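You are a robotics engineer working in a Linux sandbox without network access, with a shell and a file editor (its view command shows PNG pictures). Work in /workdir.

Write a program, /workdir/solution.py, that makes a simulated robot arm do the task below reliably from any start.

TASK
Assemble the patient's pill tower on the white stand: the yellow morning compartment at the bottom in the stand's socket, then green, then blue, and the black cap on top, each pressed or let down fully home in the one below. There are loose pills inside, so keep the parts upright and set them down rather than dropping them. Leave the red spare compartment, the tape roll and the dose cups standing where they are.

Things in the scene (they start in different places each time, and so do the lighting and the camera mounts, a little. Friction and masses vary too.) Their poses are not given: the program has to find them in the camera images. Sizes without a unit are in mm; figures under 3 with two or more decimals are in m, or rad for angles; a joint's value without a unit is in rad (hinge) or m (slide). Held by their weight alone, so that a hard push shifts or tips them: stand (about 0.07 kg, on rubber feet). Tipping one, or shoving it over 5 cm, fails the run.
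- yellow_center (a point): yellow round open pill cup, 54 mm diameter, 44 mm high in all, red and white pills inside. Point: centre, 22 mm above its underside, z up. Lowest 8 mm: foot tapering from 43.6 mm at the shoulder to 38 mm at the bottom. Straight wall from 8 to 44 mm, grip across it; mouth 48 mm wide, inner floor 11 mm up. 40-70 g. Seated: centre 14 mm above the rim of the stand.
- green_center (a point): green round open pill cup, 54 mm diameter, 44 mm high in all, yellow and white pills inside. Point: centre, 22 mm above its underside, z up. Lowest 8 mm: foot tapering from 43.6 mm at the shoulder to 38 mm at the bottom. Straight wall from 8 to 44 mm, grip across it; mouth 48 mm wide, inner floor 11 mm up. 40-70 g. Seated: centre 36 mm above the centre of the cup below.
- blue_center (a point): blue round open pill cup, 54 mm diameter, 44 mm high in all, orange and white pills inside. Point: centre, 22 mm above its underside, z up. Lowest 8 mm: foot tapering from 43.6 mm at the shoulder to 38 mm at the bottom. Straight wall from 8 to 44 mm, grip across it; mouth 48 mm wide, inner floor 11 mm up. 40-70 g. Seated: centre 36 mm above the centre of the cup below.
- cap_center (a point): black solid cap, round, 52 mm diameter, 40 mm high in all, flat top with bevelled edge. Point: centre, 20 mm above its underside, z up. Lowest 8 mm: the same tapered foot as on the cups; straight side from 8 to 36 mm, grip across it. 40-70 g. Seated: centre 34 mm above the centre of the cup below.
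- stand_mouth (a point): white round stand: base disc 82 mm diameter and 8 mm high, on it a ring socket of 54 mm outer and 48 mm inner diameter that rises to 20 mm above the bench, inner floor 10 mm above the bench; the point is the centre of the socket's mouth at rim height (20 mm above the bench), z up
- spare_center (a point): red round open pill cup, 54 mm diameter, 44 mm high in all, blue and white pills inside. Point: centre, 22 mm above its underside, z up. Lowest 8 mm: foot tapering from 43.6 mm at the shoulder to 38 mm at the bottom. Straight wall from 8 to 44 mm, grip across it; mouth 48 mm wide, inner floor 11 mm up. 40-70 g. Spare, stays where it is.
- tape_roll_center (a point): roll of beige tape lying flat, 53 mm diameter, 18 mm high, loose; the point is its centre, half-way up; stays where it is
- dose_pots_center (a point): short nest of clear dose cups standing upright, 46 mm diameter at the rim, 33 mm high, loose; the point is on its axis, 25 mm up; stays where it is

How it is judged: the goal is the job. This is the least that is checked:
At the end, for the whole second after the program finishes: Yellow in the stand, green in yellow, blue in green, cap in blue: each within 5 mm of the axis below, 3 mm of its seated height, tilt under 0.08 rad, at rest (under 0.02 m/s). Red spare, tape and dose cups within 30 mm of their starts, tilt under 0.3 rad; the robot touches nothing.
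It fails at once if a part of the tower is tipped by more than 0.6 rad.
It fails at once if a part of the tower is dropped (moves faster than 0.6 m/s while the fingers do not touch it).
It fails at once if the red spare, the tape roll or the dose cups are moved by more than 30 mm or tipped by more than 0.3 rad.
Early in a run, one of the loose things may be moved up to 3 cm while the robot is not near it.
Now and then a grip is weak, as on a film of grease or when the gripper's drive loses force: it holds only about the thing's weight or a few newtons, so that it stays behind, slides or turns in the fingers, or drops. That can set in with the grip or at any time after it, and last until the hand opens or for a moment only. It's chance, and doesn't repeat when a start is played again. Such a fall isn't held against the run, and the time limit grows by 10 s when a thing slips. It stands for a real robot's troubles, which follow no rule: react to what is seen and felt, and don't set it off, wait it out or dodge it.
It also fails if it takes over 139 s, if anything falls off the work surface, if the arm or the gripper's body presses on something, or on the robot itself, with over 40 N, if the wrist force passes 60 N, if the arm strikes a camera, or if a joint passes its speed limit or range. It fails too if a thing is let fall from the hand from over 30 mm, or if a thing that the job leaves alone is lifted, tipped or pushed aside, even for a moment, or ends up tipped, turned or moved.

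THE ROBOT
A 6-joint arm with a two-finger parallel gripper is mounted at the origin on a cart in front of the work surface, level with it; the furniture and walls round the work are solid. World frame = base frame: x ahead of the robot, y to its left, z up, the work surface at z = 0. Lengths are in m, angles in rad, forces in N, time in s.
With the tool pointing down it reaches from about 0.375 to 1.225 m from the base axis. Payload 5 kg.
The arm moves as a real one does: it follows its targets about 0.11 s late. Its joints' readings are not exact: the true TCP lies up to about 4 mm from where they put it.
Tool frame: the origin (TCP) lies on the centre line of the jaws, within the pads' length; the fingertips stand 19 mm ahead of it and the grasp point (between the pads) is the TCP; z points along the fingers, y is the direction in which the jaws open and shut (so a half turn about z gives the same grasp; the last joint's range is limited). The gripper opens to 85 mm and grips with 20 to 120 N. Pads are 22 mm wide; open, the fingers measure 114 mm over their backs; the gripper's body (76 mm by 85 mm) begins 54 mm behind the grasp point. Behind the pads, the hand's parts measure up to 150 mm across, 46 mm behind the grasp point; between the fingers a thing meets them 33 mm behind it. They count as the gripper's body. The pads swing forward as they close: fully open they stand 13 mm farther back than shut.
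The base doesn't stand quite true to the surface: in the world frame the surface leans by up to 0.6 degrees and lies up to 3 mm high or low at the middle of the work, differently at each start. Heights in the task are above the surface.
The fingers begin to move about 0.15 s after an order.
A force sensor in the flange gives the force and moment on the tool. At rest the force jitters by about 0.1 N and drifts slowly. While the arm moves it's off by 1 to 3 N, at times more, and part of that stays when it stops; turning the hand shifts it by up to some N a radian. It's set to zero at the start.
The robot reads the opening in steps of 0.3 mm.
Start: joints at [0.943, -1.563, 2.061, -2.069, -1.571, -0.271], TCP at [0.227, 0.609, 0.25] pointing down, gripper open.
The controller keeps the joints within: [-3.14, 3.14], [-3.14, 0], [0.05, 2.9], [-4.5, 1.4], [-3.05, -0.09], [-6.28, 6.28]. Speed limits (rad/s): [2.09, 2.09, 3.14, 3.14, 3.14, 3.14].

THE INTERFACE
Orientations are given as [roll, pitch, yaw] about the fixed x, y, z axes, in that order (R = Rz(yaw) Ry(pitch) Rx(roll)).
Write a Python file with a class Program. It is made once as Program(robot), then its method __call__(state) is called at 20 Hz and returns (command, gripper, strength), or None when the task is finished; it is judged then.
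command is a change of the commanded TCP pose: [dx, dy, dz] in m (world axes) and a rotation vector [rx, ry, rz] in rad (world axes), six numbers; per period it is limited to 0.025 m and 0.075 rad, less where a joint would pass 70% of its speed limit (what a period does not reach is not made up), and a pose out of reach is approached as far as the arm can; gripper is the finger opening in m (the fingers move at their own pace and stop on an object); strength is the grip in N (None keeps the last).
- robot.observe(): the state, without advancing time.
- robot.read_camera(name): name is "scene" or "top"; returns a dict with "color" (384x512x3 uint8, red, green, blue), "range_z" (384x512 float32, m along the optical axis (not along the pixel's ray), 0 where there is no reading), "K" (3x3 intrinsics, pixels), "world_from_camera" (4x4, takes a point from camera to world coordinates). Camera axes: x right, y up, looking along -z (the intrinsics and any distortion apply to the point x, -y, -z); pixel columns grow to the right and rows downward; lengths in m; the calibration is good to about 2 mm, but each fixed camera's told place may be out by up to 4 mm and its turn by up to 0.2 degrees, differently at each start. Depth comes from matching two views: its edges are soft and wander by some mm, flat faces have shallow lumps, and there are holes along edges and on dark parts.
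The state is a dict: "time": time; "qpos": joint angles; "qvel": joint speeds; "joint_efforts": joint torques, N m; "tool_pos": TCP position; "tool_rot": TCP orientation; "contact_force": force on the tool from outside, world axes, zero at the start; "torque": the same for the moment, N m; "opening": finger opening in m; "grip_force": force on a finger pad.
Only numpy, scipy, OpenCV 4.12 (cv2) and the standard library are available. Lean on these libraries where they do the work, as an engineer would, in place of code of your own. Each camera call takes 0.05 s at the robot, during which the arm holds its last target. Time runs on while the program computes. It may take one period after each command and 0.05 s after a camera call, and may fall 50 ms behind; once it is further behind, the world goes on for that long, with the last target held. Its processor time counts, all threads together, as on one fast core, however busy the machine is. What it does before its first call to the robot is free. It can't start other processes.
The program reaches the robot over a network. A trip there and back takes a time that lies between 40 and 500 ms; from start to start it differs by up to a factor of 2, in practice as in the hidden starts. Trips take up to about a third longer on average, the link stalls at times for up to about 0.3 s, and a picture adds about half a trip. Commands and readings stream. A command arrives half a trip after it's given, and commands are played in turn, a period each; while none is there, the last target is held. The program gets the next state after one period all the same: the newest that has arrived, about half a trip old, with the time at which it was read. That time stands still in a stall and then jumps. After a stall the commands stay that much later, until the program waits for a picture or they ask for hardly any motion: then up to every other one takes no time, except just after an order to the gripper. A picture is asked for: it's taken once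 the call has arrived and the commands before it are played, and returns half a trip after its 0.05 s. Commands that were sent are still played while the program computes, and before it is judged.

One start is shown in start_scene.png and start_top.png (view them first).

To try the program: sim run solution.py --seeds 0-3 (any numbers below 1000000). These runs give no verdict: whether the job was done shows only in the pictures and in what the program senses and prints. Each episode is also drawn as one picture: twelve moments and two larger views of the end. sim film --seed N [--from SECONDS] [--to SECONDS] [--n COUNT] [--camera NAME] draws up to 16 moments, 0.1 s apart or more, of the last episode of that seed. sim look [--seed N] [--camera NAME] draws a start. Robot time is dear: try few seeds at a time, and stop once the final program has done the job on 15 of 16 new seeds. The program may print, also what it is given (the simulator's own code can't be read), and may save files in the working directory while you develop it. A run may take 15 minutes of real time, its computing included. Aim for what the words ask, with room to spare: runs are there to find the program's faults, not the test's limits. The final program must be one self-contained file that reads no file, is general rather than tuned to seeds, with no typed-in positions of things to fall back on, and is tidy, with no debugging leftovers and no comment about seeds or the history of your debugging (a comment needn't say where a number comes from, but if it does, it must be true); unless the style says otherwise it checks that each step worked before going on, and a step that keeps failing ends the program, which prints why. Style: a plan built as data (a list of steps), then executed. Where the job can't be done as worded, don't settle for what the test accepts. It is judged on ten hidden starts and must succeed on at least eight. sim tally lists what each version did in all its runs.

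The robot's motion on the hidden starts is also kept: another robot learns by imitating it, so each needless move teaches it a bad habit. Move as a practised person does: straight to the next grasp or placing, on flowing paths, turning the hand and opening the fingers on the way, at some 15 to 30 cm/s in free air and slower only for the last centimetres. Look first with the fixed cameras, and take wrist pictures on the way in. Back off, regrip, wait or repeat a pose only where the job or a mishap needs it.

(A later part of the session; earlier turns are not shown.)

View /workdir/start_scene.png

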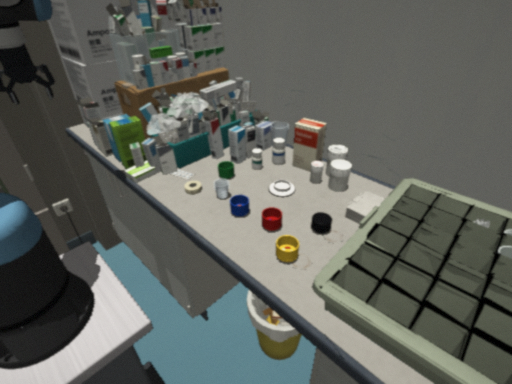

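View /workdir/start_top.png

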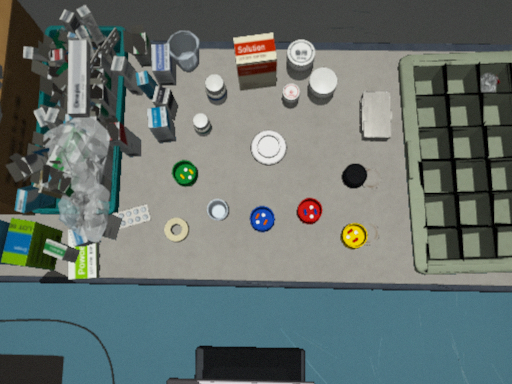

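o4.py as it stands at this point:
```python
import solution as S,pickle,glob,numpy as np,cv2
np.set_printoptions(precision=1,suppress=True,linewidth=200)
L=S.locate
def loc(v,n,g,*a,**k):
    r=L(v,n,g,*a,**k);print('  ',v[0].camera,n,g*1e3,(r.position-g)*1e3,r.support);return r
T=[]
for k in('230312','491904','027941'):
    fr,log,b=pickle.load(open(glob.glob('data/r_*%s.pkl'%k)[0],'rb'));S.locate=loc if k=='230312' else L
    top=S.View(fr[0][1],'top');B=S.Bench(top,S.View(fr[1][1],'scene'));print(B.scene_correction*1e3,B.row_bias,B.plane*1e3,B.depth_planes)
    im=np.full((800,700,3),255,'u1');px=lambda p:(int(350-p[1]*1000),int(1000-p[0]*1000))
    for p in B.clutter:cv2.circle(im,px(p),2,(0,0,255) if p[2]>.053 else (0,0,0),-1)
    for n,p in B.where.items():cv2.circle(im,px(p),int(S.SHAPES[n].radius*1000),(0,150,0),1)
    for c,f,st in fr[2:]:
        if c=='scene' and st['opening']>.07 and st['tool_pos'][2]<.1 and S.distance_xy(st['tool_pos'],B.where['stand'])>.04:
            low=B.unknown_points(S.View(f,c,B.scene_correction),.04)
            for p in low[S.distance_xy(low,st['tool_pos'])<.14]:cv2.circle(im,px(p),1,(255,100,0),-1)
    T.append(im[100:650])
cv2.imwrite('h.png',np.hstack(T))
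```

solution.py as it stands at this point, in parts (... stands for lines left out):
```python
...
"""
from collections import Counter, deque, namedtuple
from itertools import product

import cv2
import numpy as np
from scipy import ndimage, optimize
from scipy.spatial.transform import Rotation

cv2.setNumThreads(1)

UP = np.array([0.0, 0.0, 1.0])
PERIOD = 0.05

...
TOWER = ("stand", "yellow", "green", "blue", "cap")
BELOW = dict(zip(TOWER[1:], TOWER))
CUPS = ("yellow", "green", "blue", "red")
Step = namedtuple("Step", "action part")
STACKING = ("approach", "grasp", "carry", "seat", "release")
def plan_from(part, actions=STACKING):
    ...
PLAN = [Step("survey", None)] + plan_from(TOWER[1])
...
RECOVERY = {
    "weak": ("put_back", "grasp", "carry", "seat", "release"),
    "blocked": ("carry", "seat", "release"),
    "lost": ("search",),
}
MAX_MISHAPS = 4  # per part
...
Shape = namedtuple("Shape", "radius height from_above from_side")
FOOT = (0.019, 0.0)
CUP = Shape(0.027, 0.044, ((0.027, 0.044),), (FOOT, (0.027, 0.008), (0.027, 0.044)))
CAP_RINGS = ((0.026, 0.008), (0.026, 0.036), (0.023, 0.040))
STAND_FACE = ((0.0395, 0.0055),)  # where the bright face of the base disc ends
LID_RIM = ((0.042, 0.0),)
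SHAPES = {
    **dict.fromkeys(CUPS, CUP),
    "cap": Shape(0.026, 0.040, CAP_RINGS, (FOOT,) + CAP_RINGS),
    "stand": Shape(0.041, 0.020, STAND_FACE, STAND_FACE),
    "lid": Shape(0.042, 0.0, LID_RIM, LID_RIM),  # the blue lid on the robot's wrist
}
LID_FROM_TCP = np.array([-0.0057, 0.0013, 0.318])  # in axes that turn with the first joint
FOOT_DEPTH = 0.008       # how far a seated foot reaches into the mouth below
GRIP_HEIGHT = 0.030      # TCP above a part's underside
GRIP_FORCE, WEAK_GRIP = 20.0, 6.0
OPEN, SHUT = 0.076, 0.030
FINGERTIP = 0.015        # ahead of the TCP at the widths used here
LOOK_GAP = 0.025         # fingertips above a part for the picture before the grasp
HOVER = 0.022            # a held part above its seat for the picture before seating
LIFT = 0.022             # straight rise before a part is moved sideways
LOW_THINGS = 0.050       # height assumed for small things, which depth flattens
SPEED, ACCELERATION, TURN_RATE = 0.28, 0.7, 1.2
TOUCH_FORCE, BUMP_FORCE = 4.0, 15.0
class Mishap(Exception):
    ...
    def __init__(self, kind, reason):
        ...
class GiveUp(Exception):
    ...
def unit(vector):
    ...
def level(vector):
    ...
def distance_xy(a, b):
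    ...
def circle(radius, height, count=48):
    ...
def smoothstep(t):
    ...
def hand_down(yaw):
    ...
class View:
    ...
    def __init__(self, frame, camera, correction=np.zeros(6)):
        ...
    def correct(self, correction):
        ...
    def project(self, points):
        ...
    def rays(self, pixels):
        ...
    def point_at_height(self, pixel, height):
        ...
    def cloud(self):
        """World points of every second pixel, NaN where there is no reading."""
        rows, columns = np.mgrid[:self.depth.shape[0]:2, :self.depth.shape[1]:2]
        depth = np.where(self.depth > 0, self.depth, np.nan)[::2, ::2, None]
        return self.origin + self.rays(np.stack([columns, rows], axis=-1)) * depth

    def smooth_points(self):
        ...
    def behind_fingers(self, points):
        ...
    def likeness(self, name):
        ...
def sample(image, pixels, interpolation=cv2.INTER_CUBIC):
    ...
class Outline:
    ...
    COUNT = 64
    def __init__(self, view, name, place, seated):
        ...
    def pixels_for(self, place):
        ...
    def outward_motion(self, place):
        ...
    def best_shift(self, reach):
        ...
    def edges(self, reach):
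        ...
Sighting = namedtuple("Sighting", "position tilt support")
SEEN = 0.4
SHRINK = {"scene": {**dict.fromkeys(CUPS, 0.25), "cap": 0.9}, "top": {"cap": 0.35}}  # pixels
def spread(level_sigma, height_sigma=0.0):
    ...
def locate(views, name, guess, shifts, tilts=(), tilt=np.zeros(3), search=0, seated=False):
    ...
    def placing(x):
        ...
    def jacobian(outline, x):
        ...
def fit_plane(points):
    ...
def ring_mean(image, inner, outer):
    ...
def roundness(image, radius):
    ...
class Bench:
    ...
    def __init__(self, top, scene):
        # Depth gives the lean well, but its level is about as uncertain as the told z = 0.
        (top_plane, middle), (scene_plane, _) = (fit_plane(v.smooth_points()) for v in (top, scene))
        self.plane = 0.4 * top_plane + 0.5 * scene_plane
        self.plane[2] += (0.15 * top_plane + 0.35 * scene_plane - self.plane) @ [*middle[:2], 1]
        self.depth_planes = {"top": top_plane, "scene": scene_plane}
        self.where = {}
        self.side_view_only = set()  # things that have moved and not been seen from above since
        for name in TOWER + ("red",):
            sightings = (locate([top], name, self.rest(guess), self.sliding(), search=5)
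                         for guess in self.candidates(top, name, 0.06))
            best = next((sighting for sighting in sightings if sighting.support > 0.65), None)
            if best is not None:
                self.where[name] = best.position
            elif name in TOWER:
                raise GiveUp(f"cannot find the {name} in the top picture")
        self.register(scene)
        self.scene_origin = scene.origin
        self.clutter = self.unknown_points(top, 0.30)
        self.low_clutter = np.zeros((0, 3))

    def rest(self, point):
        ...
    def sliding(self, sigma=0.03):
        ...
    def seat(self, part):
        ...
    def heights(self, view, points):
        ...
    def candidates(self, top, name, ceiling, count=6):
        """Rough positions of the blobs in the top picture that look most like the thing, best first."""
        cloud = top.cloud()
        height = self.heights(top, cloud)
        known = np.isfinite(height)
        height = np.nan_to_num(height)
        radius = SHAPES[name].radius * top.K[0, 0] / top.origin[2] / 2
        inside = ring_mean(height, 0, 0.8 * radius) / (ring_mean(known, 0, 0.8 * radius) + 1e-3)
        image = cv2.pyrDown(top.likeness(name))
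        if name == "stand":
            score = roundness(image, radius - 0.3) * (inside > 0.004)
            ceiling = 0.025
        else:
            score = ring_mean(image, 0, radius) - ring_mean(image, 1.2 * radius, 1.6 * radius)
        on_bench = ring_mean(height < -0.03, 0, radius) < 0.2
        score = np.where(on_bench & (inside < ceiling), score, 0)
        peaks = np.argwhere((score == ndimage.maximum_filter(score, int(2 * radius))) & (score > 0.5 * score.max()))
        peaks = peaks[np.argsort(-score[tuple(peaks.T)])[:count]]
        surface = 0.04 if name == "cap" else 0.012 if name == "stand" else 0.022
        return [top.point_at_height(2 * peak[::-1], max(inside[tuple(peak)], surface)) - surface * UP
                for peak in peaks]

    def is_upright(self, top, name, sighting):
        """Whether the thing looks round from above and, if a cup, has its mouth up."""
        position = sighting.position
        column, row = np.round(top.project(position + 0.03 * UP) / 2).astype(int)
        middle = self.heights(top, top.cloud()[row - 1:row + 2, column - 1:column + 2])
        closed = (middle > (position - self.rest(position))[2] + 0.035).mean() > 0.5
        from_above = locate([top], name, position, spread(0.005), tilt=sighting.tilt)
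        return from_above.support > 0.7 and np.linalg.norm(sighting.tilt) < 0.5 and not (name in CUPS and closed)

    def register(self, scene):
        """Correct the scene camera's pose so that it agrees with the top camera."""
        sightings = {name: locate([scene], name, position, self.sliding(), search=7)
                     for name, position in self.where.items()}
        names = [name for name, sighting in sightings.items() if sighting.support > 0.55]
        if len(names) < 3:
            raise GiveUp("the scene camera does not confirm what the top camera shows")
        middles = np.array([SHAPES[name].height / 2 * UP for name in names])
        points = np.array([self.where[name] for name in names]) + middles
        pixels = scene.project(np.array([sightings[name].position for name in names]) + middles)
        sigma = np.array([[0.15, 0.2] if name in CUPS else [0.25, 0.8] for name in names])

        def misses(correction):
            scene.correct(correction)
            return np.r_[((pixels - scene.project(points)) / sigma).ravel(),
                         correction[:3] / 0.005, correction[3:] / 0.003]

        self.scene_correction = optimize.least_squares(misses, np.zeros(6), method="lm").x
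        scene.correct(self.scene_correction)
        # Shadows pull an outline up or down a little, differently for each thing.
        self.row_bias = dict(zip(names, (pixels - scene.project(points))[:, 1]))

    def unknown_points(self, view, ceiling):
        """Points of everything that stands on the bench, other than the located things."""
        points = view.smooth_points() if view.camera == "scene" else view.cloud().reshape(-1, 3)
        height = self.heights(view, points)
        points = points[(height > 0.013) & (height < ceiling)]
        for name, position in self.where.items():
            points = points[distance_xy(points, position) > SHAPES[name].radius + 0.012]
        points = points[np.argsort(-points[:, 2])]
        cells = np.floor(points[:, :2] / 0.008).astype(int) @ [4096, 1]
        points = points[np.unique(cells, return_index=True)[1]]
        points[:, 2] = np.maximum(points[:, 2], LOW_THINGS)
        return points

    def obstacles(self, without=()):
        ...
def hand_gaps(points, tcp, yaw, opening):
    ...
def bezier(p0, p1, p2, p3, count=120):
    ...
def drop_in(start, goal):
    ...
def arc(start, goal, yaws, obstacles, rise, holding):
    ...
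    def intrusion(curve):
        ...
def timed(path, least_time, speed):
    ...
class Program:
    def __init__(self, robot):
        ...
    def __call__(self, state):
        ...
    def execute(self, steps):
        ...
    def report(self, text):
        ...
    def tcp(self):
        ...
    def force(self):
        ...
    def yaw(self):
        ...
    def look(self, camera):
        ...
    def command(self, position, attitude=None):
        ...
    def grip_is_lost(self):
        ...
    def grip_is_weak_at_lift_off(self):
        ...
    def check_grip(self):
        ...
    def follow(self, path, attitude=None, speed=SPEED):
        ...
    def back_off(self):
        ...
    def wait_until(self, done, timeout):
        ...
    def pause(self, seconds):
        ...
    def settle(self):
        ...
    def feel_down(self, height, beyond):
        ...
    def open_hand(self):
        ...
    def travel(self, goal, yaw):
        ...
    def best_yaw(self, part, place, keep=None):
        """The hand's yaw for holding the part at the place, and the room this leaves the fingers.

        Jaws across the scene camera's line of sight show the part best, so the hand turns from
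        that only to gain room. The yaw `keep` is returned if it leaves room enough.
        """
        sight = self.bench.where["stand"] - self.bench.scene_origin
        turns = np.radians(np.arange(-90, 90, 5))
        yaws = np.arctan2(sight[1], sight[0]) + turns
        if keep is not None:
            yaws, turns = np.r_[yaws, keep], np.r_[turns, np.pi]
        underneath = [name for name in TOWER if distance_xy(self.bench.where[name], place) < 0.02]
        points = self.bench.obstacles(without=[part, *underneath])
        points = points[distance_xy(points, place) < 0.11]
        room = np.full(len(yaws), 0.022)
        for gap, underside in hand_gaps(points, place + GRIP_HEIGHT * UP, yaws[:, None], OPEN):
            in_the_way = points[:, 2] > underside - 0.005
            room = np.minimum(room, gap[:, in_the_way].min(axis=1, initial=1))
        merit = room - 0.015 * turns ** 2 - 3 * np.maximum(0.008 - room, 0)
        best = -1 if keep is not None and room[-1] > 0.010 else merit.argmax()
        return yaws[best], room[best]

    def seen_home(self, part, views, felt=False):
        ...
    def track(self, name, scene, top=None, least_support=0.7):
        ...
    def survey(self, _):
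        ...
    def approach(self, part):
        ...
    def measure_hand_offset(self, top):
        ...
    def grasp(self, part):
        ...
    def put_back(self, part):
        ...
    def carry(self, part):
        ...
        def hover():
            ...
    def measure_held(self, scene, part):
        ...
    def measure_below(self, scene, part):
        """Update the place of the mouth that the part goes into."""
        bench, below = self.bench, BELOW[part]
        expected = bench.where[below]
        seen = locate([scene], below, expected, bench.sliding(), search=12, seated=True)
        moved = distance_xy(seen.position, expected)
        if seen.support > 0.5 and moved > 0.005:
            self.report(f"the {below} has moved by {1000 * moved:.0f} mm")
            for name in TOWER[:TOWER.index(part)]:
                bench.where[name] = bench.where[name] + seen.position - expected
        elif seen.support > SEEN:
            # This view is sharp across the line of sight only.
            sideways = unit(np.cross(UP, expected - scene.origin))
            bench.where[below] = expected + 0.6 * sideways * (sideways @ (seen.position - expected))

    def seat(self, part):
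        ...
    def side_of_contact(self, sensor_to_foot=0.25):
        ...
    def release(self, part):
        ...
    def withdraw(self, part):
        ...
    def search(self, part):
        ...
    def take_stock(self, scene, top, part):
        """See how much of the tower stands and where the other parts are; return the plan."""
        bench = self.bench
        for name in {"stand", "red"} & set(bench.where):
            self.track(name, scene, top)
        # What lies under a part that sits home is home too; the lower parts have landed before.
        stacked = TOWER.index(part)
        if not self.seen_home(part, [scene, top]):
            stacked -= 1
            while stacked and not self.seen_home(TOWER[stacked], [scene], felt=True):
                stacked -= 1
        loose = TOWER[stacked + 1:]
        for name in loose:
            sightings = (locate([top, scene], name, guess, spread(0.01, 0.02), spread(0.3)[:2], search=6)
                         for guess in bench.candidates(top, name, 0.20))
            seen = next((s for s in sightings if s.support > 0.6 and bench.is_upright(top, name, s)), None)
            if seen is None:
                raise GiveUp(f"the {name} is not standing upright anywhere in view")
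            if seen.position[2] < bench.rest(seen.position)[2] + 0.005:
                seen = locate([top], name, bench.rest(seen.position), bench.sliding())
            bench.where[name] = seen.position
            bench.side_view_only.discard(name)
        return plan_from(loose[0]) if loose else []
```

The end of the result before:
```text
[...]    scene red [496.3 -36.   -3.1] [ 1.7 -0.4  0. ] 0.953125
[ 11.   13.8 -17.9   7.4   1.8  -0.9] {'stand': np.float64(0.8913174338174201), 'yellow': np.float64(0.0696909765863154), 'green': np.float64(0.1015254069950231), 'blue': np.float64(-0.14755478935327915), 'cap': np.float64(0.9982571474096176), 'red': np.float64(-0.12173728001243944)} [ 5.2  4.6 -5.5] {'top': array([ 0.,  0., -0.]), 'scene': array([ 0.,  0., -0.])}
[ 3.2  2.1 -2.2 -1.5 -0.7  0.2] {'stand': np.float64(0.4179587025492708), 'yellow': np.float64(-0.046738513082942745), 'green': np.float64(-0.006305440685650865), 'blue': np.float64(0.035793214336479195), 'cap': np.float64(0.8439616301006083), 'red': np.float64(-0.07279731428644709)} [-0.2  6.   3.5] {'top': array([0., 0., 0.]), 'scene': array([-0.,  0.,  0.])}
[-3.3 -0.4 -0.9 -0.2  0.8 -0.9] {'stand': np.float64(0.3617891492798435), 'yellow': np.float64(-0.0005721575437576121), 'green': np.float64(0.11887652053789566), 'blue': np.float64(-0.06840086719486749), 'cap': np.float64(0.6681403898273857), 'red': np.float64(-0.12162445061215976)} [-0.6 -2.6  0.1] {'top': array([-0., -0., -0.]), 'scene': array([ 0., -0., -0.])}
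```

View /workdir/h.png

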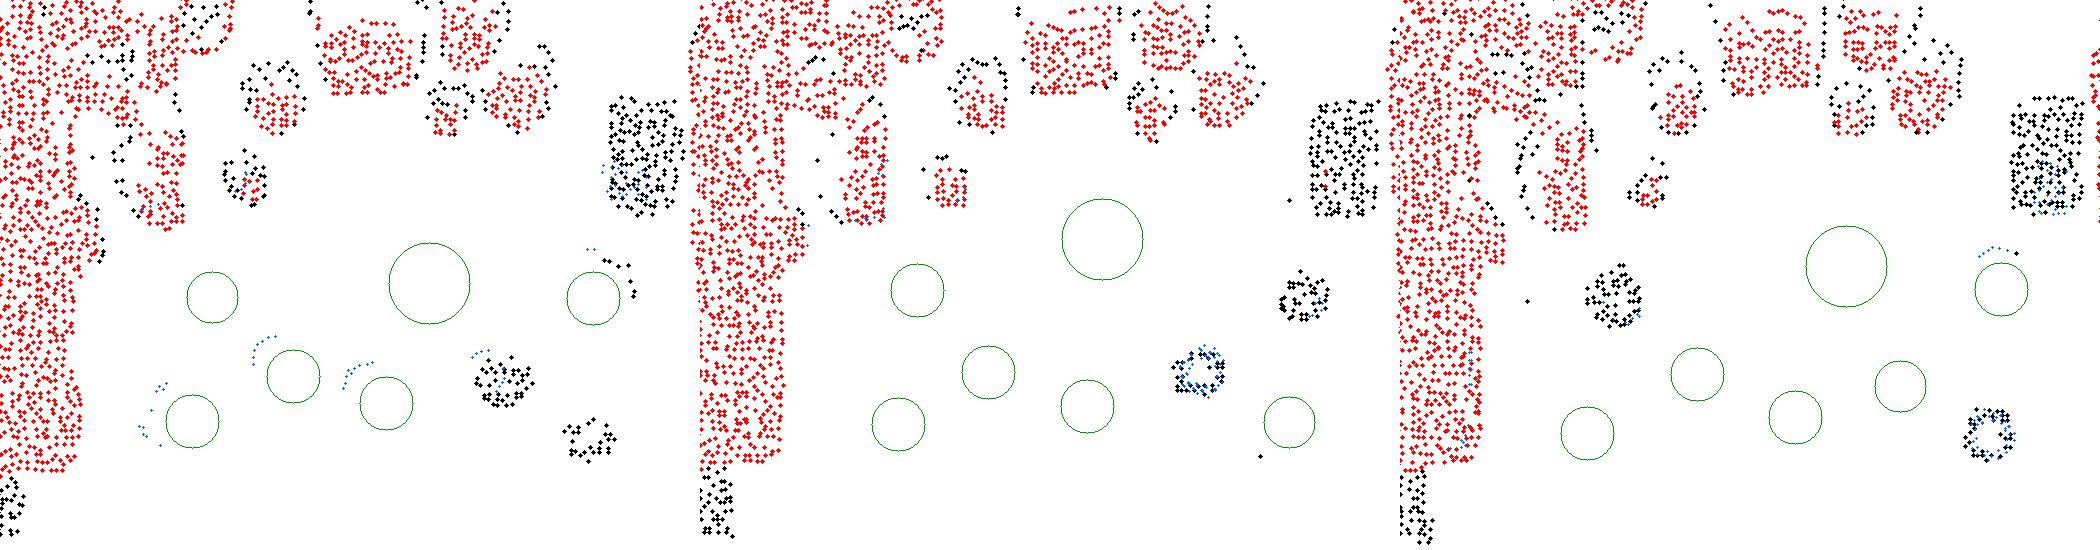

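```bash
cd /workdir; cat ed.py - > e8.py <<'E'
between("            sightings = (locate([top], name, self.rest(guess)","            if best is not None:",'''            sightings = (self.locate_from_above(top, name, guess) for guess in self.candidates(top, name, 0.06))
            best = next((sighting for sighting in sightings if sighting.support > 0.65), None)
''')
rep('''    def is_upright(self''','''    def locate_from_above(self, top, name, guess):
        """The best of several fits, as a wide search may settle on a cup's floor and miss its rim."""
        return max((locate([top], name, self.rest(guess), self.sliding(), search=search) for search in (0, 2, 5)),
                   key=lambda sighting: sighting.support)

    def is_upright(self''')
rep("seen = locate([top], name, bench.rest(seen.position), bench.sliding())","seen = bench.locate_from_above(top, name, seen.position)")
rep('''        peaks = np.argwhere((score == ndimage.maximum_filter(score, int(2 * radius))) & (score > 0.5 * score.max()))''','''        highest_nearby = ndimage.maximum_filter(score, int(2 * radius))
        peaks = np.argwhere((score == highest_nearby) & (score > 0.5 * score.max()))''')
rep('''optimize.least_squares(misses, np.zeros(6), method="lm").x''','''optimize.least_squares(
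            misses, np.zeros(6), x_scale=0.005, loss="cauchy", f_scale=2.5).x''')
rep('''        self.row_bias = dict(zip(names, (pixels - scene.project(points))[:, 1]))
''','''        bias = np.clip((pixels - scene.project(points))[:, 1], -1.5 * sigma[:, 1], 1.5 * sigma[:, 1])
        self.row_bias = dict(zip(names, bias))
        self.depth_planes["scene"] = fit_plane(scene.smooth_points())[0]
''')
rep('''self.depth_planes = {"top": top_plane, "scene": scene_plane}''','''self.depth_planes = {"top": top_plane}  # the bench as each camera's depth shows it''')
rep('''        depth = np.where(self.depth > 0, self.depth, np.nan)[::2, ::2, None]
''','''        depth = cv2.medianBlur(self.depth, 3)[::2, ::2, None]
        depth = np.where(depth > 0, depth, np.nan)
''')
rep('''        points = points[(height > 0.013) & (height < ceiling)]
        for name, position in self.where.items():
            points = points[distance_xy(points, position) > SHAPES[name].radius + 0.012]
''','''        standing = (height > 0.013) & (height < ceiling)
        points, height = points[standing], height[standing]
        # Slide each point along its ray to take out the depth's error of scale.
        true_z = height + points[:, :2] @ self.plane[:2] + self.plane[2]
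        rays = points - view.origin
        points = view.origin + rays * ((true_z - view.origin[2]) / rays[:, 2])[:, None]
        for name, position in self.where.items():
            points = points[distance_xy(points, position) > SHAPES[name].radius + 0.016]
''')
rep('''        points = points[np.unique(cells, return_index=True)[1]]
''','''        points = points[np.unique(cells, return_index=True)[1]]
        points = points[KDTree(points[:, :2]).query_ball_point(points[:, :2], 0.016, return_length=True) > 2]
''')
rep("from scipy.spatial.transform","from scipy.spatial import KDTree\nfrom scipy.spatial.transform")
rep("seen.support > 0.5 and moved > 0.005:","seen.support > 0.5 and moved > 0.0075:")
rep('''        return yaws[best], room[best]
''','''        # A half turn gives the same grasp: take the short way, without winding up the last joint.
        swings = (yaws[best] - self.yaw) % np.pi - [0, np.pi]
        effort = abs(swings) + 0.15 * abs(self.state["qpos"][5] - swings)
        return self.yaw + swings[effort.argmin()], room[best]
''')
save()
E
python3 e8.py; python3 o4.py; cat > cap2.py <<'E'
import pickle,time
class Program:
    def __init__(s,r):pickle.dump({n:[r.read_camera(n)] for n in('top','scene')},open('/workdir/data/d_%d.pkl'%time.time_ns(),'wb'))
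    def __call__(s,st):return None
E
sim run cap2.py --seeds 300-339 | tail -1; cat > o5.py <<'E'
import solution as S,pickle,glob,numpy as np,time
np.set_printoptions(precision=1,suppress=True,linewidth=200)
fs=sorted(glob.glob('data/[cd]_*'))+sorted(glob.glob('data/r_*'))
for f in fs:
    d=pickle.load(open(f,'rb'));a,b=(d['top'][0],d['scene'][0]) if isinstance(d,dict) else (d[0][0][1],d[0][1][1])
    top,sc=S.View(a,'top'),S.View(b,'scene');t=time.process_time()
    try:B=S.Bench(top,sc)
    except S.GiveUp as e:print(f,e);continue
    t=time.process_time()-t;sc.row_bias=B.row_bias
    st=[S.locate([top],n,p,B.sliding()).support for n,p in B.where.items()];r=[S.locate([sc],n,p,B.sliding(),search=14) for n,p in B.where.items()]
    e=[np.linalg.norm(x.position-p)*1e3 for x,p in zip(r,B.where.values())]
    P=S.Program.__new__(S.Program);P.bench=B;P.attitude=S.hand_down(.68);P.state={'qpos':[0]*5+[-.7]};B.low_clutter=B.unknown_points(sc,.04)
    y=[P.best_yaw(n,B.where[n]) for n in S.TOWER[1:]]
    print(f[-10:-4],len(st),'top %.2f sc %.2f err %.1f corr %.1f t %.2f'%(min(st),min(x.support for x in r),max(e),abs(B.scene_correction).max()*1e3,t),np.degrees([x[0] for x in y]).round(),np.array([x[1] for x in y])*1e3)
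E
python3 o5.py
```

View /workdir/h.png

```text
   top stand [738.5 246.5  -0.4] [-3.1  2.4 -0. ] 0.15625
   top stand [738.5 246.5  -0.4] [-3.1  2.4 -0. ] 0.15625
   top stand [738.5 246.5  -0.4] [11.5  7.8  0.1] 0.171875
   top stand [618.9 -79.5  -2.8] [-2.3 -0.5 -0. ] 1.0
   top stand [618.9 -79.5  -2.8] [-2.3 -0.5 -0. ] 1.0
   top stand [618.9 -79.5  -2.8] [-2.3 -0.5 -0. ] 1.0
   top yellow [523.4  55.9  -2.5] [-0.2  1.   0. ] 1.0
   top yellow [523.4  55.9  -2.5] [-0.2  1.   0. ] 1.0
   top yellow [523.4  55.9  -2.5] [-0.2  1.   0. ] 1.0
   top green [480.6 157.9  -2.1] [-2.2 -0.5 -0. ] 1.0
   top green [480.6 157.9  -2.1] [-2.2 -0.6 -0. ] 1.0
   top green [480.6 157.9  -2.1] [-2.2 -0.6 -0. ] 1.0
   top blue [ 613.4 -250.7   -3.7] [-3.7  0.4 -0. ] 1.0
   top blue [ 613.4 -250.7   -3.7] [-3.7  0.4 -0. ] 1.0
   top blue [ 613.4 -250.7   -3.7] [-11.8   7.   -0. ] 0.75
   top cap [600.2 136.6  -1.7] [2.1 0.8 0. ] 1.0
   top cap [600.2 136.6  -1.7] [2.1 0.8 0. ] 1.0
   top cap [600.2 136.6  -1.7] [2.1 0.8 0. ] 1.0
   top red [498.1 -38.1  -3.1] [-1.7  2.1  0. ] 1.0
   top red [498.1 -38.1  -3.1] [-1.7  2.1  0. ] 1.0
   top red [498.1 -38.1  -3.1] [-1.7  2.1  0. ] 1.0
   scene stand [616.7 -80.   -2.8] [ 0.3 -3.1 -0. ] 0.8947368421052632
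   scene yellow [523.2  56.9  -2.5] [ 2.2 -0.   0. ] 0.953125
   scene green [478.4 157.4  -2.2] [ 1.4 -0.1  0. ] 1.0
   scene blue [ 609.7 -250.3   -3.7] [ 1.8 -1.6  0. ] 0.984375
   scene cap [602.3 137.4  -1.7] [-0.2 -2.9 -0. ] 0.859375
   scene red [496.3 -36.   -3.1] [ 1.7 -0.4  0. ] 0.953125
[ 0.3  2.1 -2.   0.1 -0.1  0.8] {'stand': np.float64(0.5379423731635029), 'yellow': np.float64(-0.0954651287862589), 'green': np.float64(0.060740705672856166), 'blue': np.float64(0.023994741386559326), 'cap': np.float64(0.562438070841381), 'red': np.float64(-0.054282489663847855)} [ 4.8  5.5 -5.3] {'top': array([ 0.,  0., -0.]), 'scene': array([ 0.,  0., -0.])}
[ 3.1  1.9 -2.2 -1.4 -0.7  0.1] {'stand': np.float64(0.41047661468073215), 'yellow': np.float64(-0.045373131925941834), 'green': np.float64(-0.0060723836524800845), 'blue': np.float64(0.035073953621207465), 'cap': np.float64(0.8384591317074239), 'red': np.float64(-0.06333293920854999)} [-0.5  6.4  3.6] {'top': array([0., 0., 0.]), 'scene': array([-0.,  0.,  0.])}
[-3.5 -0.6 -0.9  0.1  0.9 -1.1] {'stand': np.float64(0.36451383414939187), 'yellow': np.float64(-0.011961797798534235), 'green': np.float64(0.13092646599426416), 'blue': np.float64(-0.06968551343652507), 'cap': np.float64(0.6622237780312048), 'red': np.float64(-0.11206668922235963)} [-0.6 -1.8  0.1] {'top': array([-0., -0., -0.]), 'scene': array([ 0., -0., -0.])}
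40 run
603117 6 top 0.91 sc 0.98 err 0.8 corr 5.5 t 0.21 [42. 42. 42. 52.] [22.  22.  22.  21.4]
977800 6 top 1.00 sc 0.94 err 0.5 corr 3.2 t 0.18 [37. 52. 37. 37.] [22. 22. 22. 22.]
233456 6 top 0.98 sc 0.86 err 0.4 corr 3.8 t 0.18 [42. 42. 42. 42.] [22. 22. 22. 22.]
566220 6 top 0.97 sc 0.86 err 0.2 corr 3.1 t 0.17 [40. 40. 40. 40.] [22. 22. 22. 22.]
652557 6 top 1.00 sc 0.89 err 0.4 corr 6.2 t 0.17 [43. 38. 43. 38.] [21.9 22.  21.9 22. ]
610276 6 top 0.98 sc 0.89 err 0.2 corr 2.3 t 0.17 [41. 41. 41. 31.] [22. 22. 22. 22.]
103305 6 top 0.98 sc 0.95 err 0.7 corr 2.8 t 0.17 [55. 40. 40. 55.] [22.  22.  22.  21.9]
875003 6 top 0.98 sc 0.88 err 0.4 corr 2.6 t 0.17 [38. 38. 38. 38.] [22. 22. 22. 22.]
995096 6 top 0.97 sc 0.86 err 0.5 corr 8.2 t 0.17 [41. 41. 41. 41.] [22. 22. 22. 22.]
696964 6 top 0.97 sc 0.95 err 0.3 corr 1.9 t 0.17 [38. 38. 38. 38.] [22. 22. 22. 22.]
639103 6 top 0.95 sc 0.92 err 0.3 corr 3.6 t 0.17 [40. 40. 40. 40.] [22. 22. 22. 22.]
808900 6 top 0.98 sc 0.89 err 0.3 corr 3.5 t 0.17 [40. 40. 40. 40.] [22. 22. 22. 22.]
164991 6 top 0.98 sc 0.89 err 0.3 corr 5.5 t 0.17 [38. 38. 38. 38.] [22. 22. 22. 22.]
368770 6 top 1.00 sc 0.92 err 0.4 corr 2.5 t 0.17 [39. 39. 39. 39.] [22. 22. 22. 22.]
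011920 6 top 0.78 sc 0.89 err 0.3 corr 4.2 t 0.17 [45. 45. 45. 45.] [22. 22. 22. 22.]
539329 6 top 0.98 sc 0.92 err 0.3 corr 2.1 t 0.17 [43. 43. 43. 43.] [22. 22. 22. 22.]
776920 6 top 0.95 sc 0.92 err 0.4 corr 2.5 t 0.18 [42. 42. 42. 42.] [22. 22. 22. 22.]
552814 6 top 0.97 sc 0.97 err 0.5 corr 4.0 t 0.17 [34. 49. 49. 44.] [22.  21.8 21.8 22. ]
051609 6 top 0.81 sc 0.98 err 0.4 corr 4.0 t 0.17 [41. 41. 41. 41.] [22. 22. 22. 22.]
682231 6 top 0.81 sc 0.97 err 0.7 corr 3.0 t 0.17 [41. 41. 41. 41.] [22. 22. 22. 22.]
731473 6 top 0.98 sc 0.94 err 0.1 corr 1.7 t 0.17 [41. 41. 41. 41.] [22. 22. 22. 22.]
793412 6 top 0.98 sc 0.95 err 0.4 corr 8.9 t 0.17 [41. 41. 41. 41.] [22. 22. 22. 22.]
447181 6 top 0.98 sc 0.95 err 0.2 corr 1.4 t 0.17 [46. 36. 46. 36.] [22. 22. 22. 22.]
115828 6 top 0.95 sc 0.88 err 0.3 corr 4.3 t 0.17 [43. 38. 43. 43.] [22. 22. 22. 22.]
967448 6 top 0.80 sc 0.95 err 1.0 corr 3.7 t 0.17 [48. 38. 38. 38.] [22. 22. 22. 22.]
478824 6 top 0.98 sc 0.91 err 0.3 corr 3.4 t 0.17 [37. 37. 37. 37.] [22. 22. 22. 22.]
952747 6 top 1.00 sc 0.86 err 0.5 corr 1.3 t 0.18 [43. 43. 43. 43.] [22. 22. 22. 22.]
414214 6 top 0.97 sc 0.89 err 0.3 corr 3.5 t 0.17 [43. 43. 43. 43.] [22. 22. 22. 22.]
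635092 6 top 0.92 sc 0.89 err 0.4 corr 2.8 t 0.17 [43. 43. 43. 43.] [22. 22. 22. 22.]
499467 6 top 0.97 sc 0.92 err 0.2 corr 4.8 t 0.19 [39. 39. 39. 39.] [22. 22. 22. 22.]
997022 6 top 0.95 sc 0.97 err 0.4 corr 2.9 t 0.19 [36. 36. 36. 36.] [22. 22. 22. 22.]
541838 6 top 0.92 sc 0.69 err 0.3 corr 3.8 t 0.19 [37. 37. 37. 37.] [22. 22. 22. 22.]
699494 6 top 1.00 sc 0.92 err 0.4 corr 5.8 t 0.19 [39. 39. 39. 39.] [22. 22. 22. 22.]
009834 6 top 0.95 sc 0.97 err 0.1 corr 4.0 t 0.17 [39. 39. 39. 39.] [22. 22. 22. 22.]
836665 6 top 0.97 sc 0.84 err 0.3 corr 3.8 t 0.17 [38. 38. 38. 38.] [22. 22. 22. 22.]
420136 6 top 0.94 sc 0.94 err 0.4 corr 2.0 t 0.17 [38. 38. 53. 53.] [22. 22. 22. 22.]
660960 6 top 0.92 sc 0.98 err 0.4 corr 3.1 t 0.17 [38. 38. 38. 38.] [22. 22. 22. 22.]
092355 6 top 0.86 sc 0.77 err 0.4 corr 5.2 t 0.17 [38. 38. 38. 38.] [22. 22. 22. 22.]
255734 6 top 0.95 sc 0.95 err 0.3 corr 2.6 t 0.17 [41. 41. 41. 41.] [22. 22. 22. 22.]
134743 6 top 0.95 sc 0.97 err 0.5 corr 3.9 t 0.17 [40. 40. 40. 40.] [21.9 22.  22.  22. ]
884708 6 top 0.98 sc 0.95 err 0.4 corr 1.7 t 0.17 [39. 39. 39. 39.] [22. 22. 22. 22.]
655708 6 top 0.92 sc 0.98 err 0.2 corr 3.7 t 0.17 [53. 38. 38. 38.] [21.8 22.  22.  22. ]
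035772 6 top 0.88 sc 0.88 err 0.3 corr 1.8 t 0.17 [38. 38. 38. 38.] [22. 22. 22. 22.]
169551 6 top 0.95 sc 0.92 err 0.3 corr 3.2 t 0.17 [38. 38. 38. 38.] [22. 22. 22. 22.]
656282 6 top 0.94 sc 0.91 err 0.1 corr 4.6 t 0.17 [37. 37. 37. 37.] [22. 22. 22. 22.]
087896 6 top 0.98 sc 0.88 err 0.3 corr 2.7 t 0.17 [40. 40. 40. 40.] [22. 22. 22. 22.]
880237 6 top 1.00 sc 0.94 err 0.4 corr 2.8 t 0.17 [39. 39. 39. 39.] [22. 22. 22. 22.]
089467 6 top 0.98 sc 0.88 err 0.4 corr 7.8 t 0.18 [43. 58. 38. 53.] [22.  22.  22.  21.8]
182247 6 top 0.97 sc 0.86 err 0.2 corr 3.1 t 0.20 [40. 40. 40. 40.] [22. 22. 22. 22.]
360222 6 top 0.91 sc 0.98 err 0.8 corr 5.5 t 0.18 [42. 42. 42. 52.] [22.  22.  22.  21.4]
491904 6 top 0.97 sc 0.86 err 0.2 corr 3.1 t 0.17 [40. 40. 40. 40.] [22. 22. 22. 22.]
882641 6 top 1.00 sc 0.94 err 0.5 corr 3.2 t 0.17 [37. 52. 37. 37.] [22. 22. 22. 22.]
608317 6 top 1.00 sc 0.89 err 0.4 corr 6.2 t 0.18 [43. 38. 43. 38.] [21.9 22.  21.9 22. ]
181332 6 top 0.98 sc 0.86 err 0.4 corr 3.8 t 0.19 [42. 42. 42. 42.] [22. 22. 22. 22.]
518289 6 top 0.98 sc 0.89 err 0.2 corr 2.3 t 0.18 [41. 41. 41. 31.] [22. 22. 22. 22.]
640210 6 top 0.98 sc 0.88 err 0.4 corr 2.6 t 0.17 [38. 38. 38. 38.] [22. 22. 22. 22.]
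041063 6 top 0.98 sc 0.95 err 0.7 corr 2.8 t 0.17 [55. 40. 40. 55.] [22.  22.  22.  21.9]
027941 6 top 0.97 sc 0.92 err 0.3 corr 3.5 t 0.21 [37. 37. 37. 37.] [22. 22. 22. 22.]
676870 6 top 0.98 sc 0.86 err 0.4 corr 6.8 t 0.19 [51. 31. 51. 36.] [22.  21.7 22.  22. ]
220470 6 top 0.86 sc 0.98 err 0.6 corr 3.3 t 0.18 [38. 38. 38. 38.] [22. 22. 22. 22.]
436324 6 top 0.95 sc 0.94 err 0.3 corr 1.4 t 0.18 [42. 42. 42. 42.] [22. 22. 22. 22.]
522473 6 top 0.97 sc 0.89 err 0.4 corr 3.3 t 0.17 [41. 41. 41. 41.] [22. 22. 22. 22.]
281791 6 top 0.98 sc 0.86 err 0.6 corr 4.3 t 0.17 [39. 39. 39. 39.] [22. 22. 22. 22.]
707656 6 top 1.00 sc 0.91 err 0.3 corr 4.8 t 0.17 [42. 42. 42. 42.] [22. 22. 22. 22.]
746096 6 top 0.97 sc 0.98 err 0.2 corr 3.2 t 0.17 [40. 40. 40. 40.] [22. 22. 22. 22.]
334925 6 top 0.80 sc 0.95 err 0.3 corr 3.0 t 0.17 [40. 40. 40. 40.] [22. 22. 22. 22.]
525452 6 top 0.98 sc 0.86 err 0.6 corr 4.3 t 0.18 [39. 39. 39. 39.] [22. 22. 22. 22.]
711751 6 top 0.97 sc 0.98 err 0.2 corr 3.2 t 0.18 [40. 40. 40. 40.] [22. 22. 22. 22.]
746338 6 top 1.00 sc 0.91 err 0.3 corr 4.8 t 0.20 [42. 42. 42. 42.] [22. 22. 22. 22.]
109052 6 top 1.00 sc 0.91 err 0.3 corr 4.8 t 0.22 [42. 42. 42. 42.] [22. 22. 22. 22.]
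141396 6 top 0.80 sc 0.95 err 0.3 corr 3.0 t 0.22 [40. 40. 40. 40.] [22. 22. 22. 22.]
690811 6 top 0.97 sc 0.97 err 0.5 corr 2.9 t 0.17 [60. 40. 40. 60.] [22. 22. 22. 22.]
509918 6 top 0.89 sc 0.89 err 0.5 corr 7.3 t 0.17 [42. 62. 42. 37.] [22. 22. 22. 22.]
525470 6 top 0.98 sc 0.78 err 0.4 corr 12.9 t 0.17 [54. 39. 39. 54.] [22. 22. 22. 22.]
230312 6 top 1.00 sc 0.86 err 0.5 corr 2.1 t 0.18 [39. 39. 29. 39.] [22. 22. 22. 22.]
```

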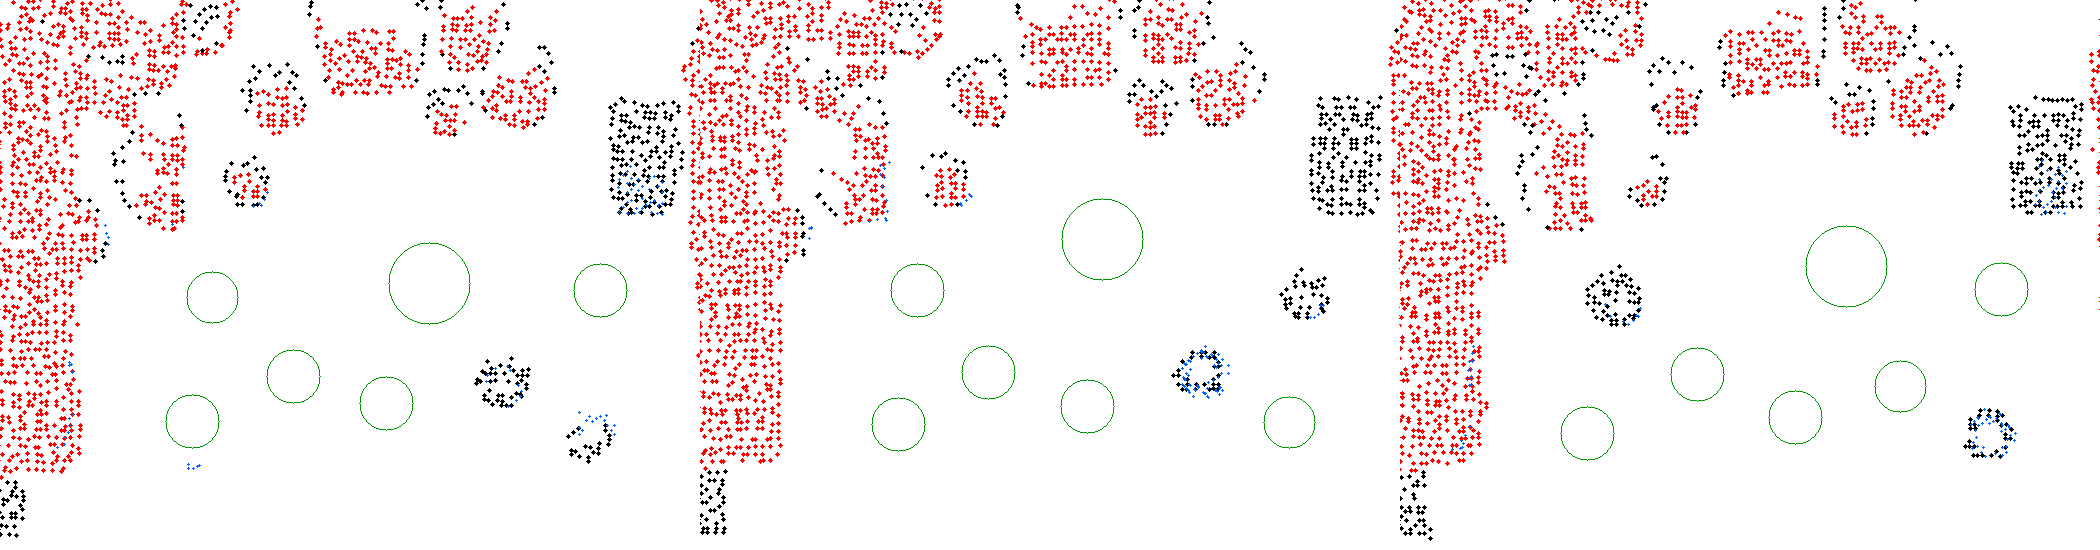

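```bash
cd /workdir; sed -i 's/if sighting.support > 0.65), None)/if sighting.support > 0.55), None)/' solution.py; awk 'length>115' solution.py; sim run solution.py --seeds 400-407 | grep -v drawn
```

```text
seed 400: ran (32.62 s, 0.2 s of it while the program computed)
  peaks (forces smoothed over 0.04 s; joint_speed as a share of its limit): {'wrist_N': 17.7, 'joint_speed': 0.35}
  printed:
      7.8 s  the stand has moved by 19 mm
      9.9 s  the yellow landed +1.0 mm from the expected height
     16.2 s  the green landed +0.6 mm from the expected height
     22.8 s  the blue landed +0.8 mm from the expected height
     29.8 s  the cap landed +0.5 mm from the expected height
     31.3 s  the tower is complete
seed 401: ran (31.16 s, 0.27 s of it while the program computed)
  peaks (forces smoothed over 0.04 s; joint_speed as a share of its limit): {'wrist_N': 17.74, 'joint_speed': 0.41}
  printed:
      3.7 s  the green has moved by 27 mm
      8.3 s  the yellow landed +0.0 mm from the expected height
     14.8 s  the green landed +0.6 mm from the expected height
     22.0 s  the blue landed +0.1 mm from the expected height
     28.5 s  the cap landed +0.4 mm from the expected height
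     29.8 s  the tower is complete
seed 402: ran (33.02 s, 0.21 s of it while the program computed)
  peaks (forces smoothed over 0.04 s; joint_speed as a share of its limit): {'wrist_N': 19.5, 'joint_speed': 0.31}
  printed:
      6.8 s  the stand has moved by 17 mm
      9.2 s  the yellow landed +0.5 mm from the expected height
     15.9 s  the green landed +0.4 mm from the expected height
     22.5 s  the blue landed +0.6 mm from the expected height
     28.2 s  the cap has slid -1 mm and turned 0.19 rad in the fingers
     30.2 s  the cap landed +2.7 mm from the expected height
     31.7 s  the tower is complete
seed 403: ran (31.69 s, 0.25 s of it while the program computed)
  peaks (forces smoothed over 0.04 s; joint_speed as a share of its limit): {'wrist_N': 16.69, 'joint_speed': 0.31}
  printed:
      4.3 s  the green has moved by 17 mm
      8.6 s  the yellow landed +0.5 mm from the expected height
     14.8 s  the green landed +0.1 mm from the expected height
     21.2 s  the blue landed +0.3 mm from the expected height
     28.8 s  the cap landed +0.6 mm from the expected height
     30.4 s  the tower is complete
seed 404: ran (32.31 s, 0.19 s of it while the program computed)
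  peaks (forces smoothed over 0.04 s; joint_speed as a share of its limit): {'wrist_N': 16.42, 'joint_speed': 0.3}
  printed:
      4.8 s  the blue has moved by 28 mm
      9.4 s  the yellow landed +0.6 mm from the expected height
     16.2 s  the green landed +0.4 mm from the expected height
     22.7 s  the blue landed +0.7 mm from the expected height
     29.5 s  the cap landed +0.5 mm from the expected height
     31.0 s  the tower is complete
seed 405: ran (34.5 s, 0.25 s of it while the program computed)
  peaks (forces smoothed over 0.04 s; joint_speed as a share of its limit): {'wrist_N': 16.07, 'joint_speed': 0.29}
  printed:
      3.9 s  the yellow has moved by 18 mm
      8.7 s  the yellow landed +0.9 mm from the expected height
     16.4 s  the green landed +0.2 mm from the expected height
     22.8 s  the blue landed +0.5 mm from the expected height
     26.5 s  carry cap: the grip has gone weak
     31.7 s  the cap landed +0.5 mm from the expected height
     33.2 s  the tower is complete
seed 406: ran (31.47 s, 0.26 s of it while the program computed)
  peaks (forces smoothed over 0.04 s; joint_speed as a share of its limit): {'wrist_N': 16.11, 'joint_speed': 0.3}
  printed:
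      4.7 s  the green has moved by 22 mm
      9.1 s  the yellow landed +0.4 mm from the expected height
     15.4 s  the green landed +0.5 mm from the expected height
     21.7 s  the blue landed +0.6 mm from the expected height
     28.8 s  the cap landed +0.4 mm from the expected height
     30.1 s  the tower is complete
seed 407: ran (32.02 s, 0.2 s of it while the program computed)
  peaks (forces smoothed over 0.04 s; joint_speed as a share of its limit): {'wrist_N': 25.41, 'joint_speed': 0.28}
  printed:
      8.3 s  the yellow landed +0.4 mm from the expected height
     10.6 s  the blue has moved by 18 mm
     15.2 s  the green landed +0.5 mm from the expected height
     22.4 s  the blue landed +3.1 mm from the expected height
     29.2 s  the cap landed +0.5 mm from the expected height
     30.7 s  the tower is complete
8 run
```

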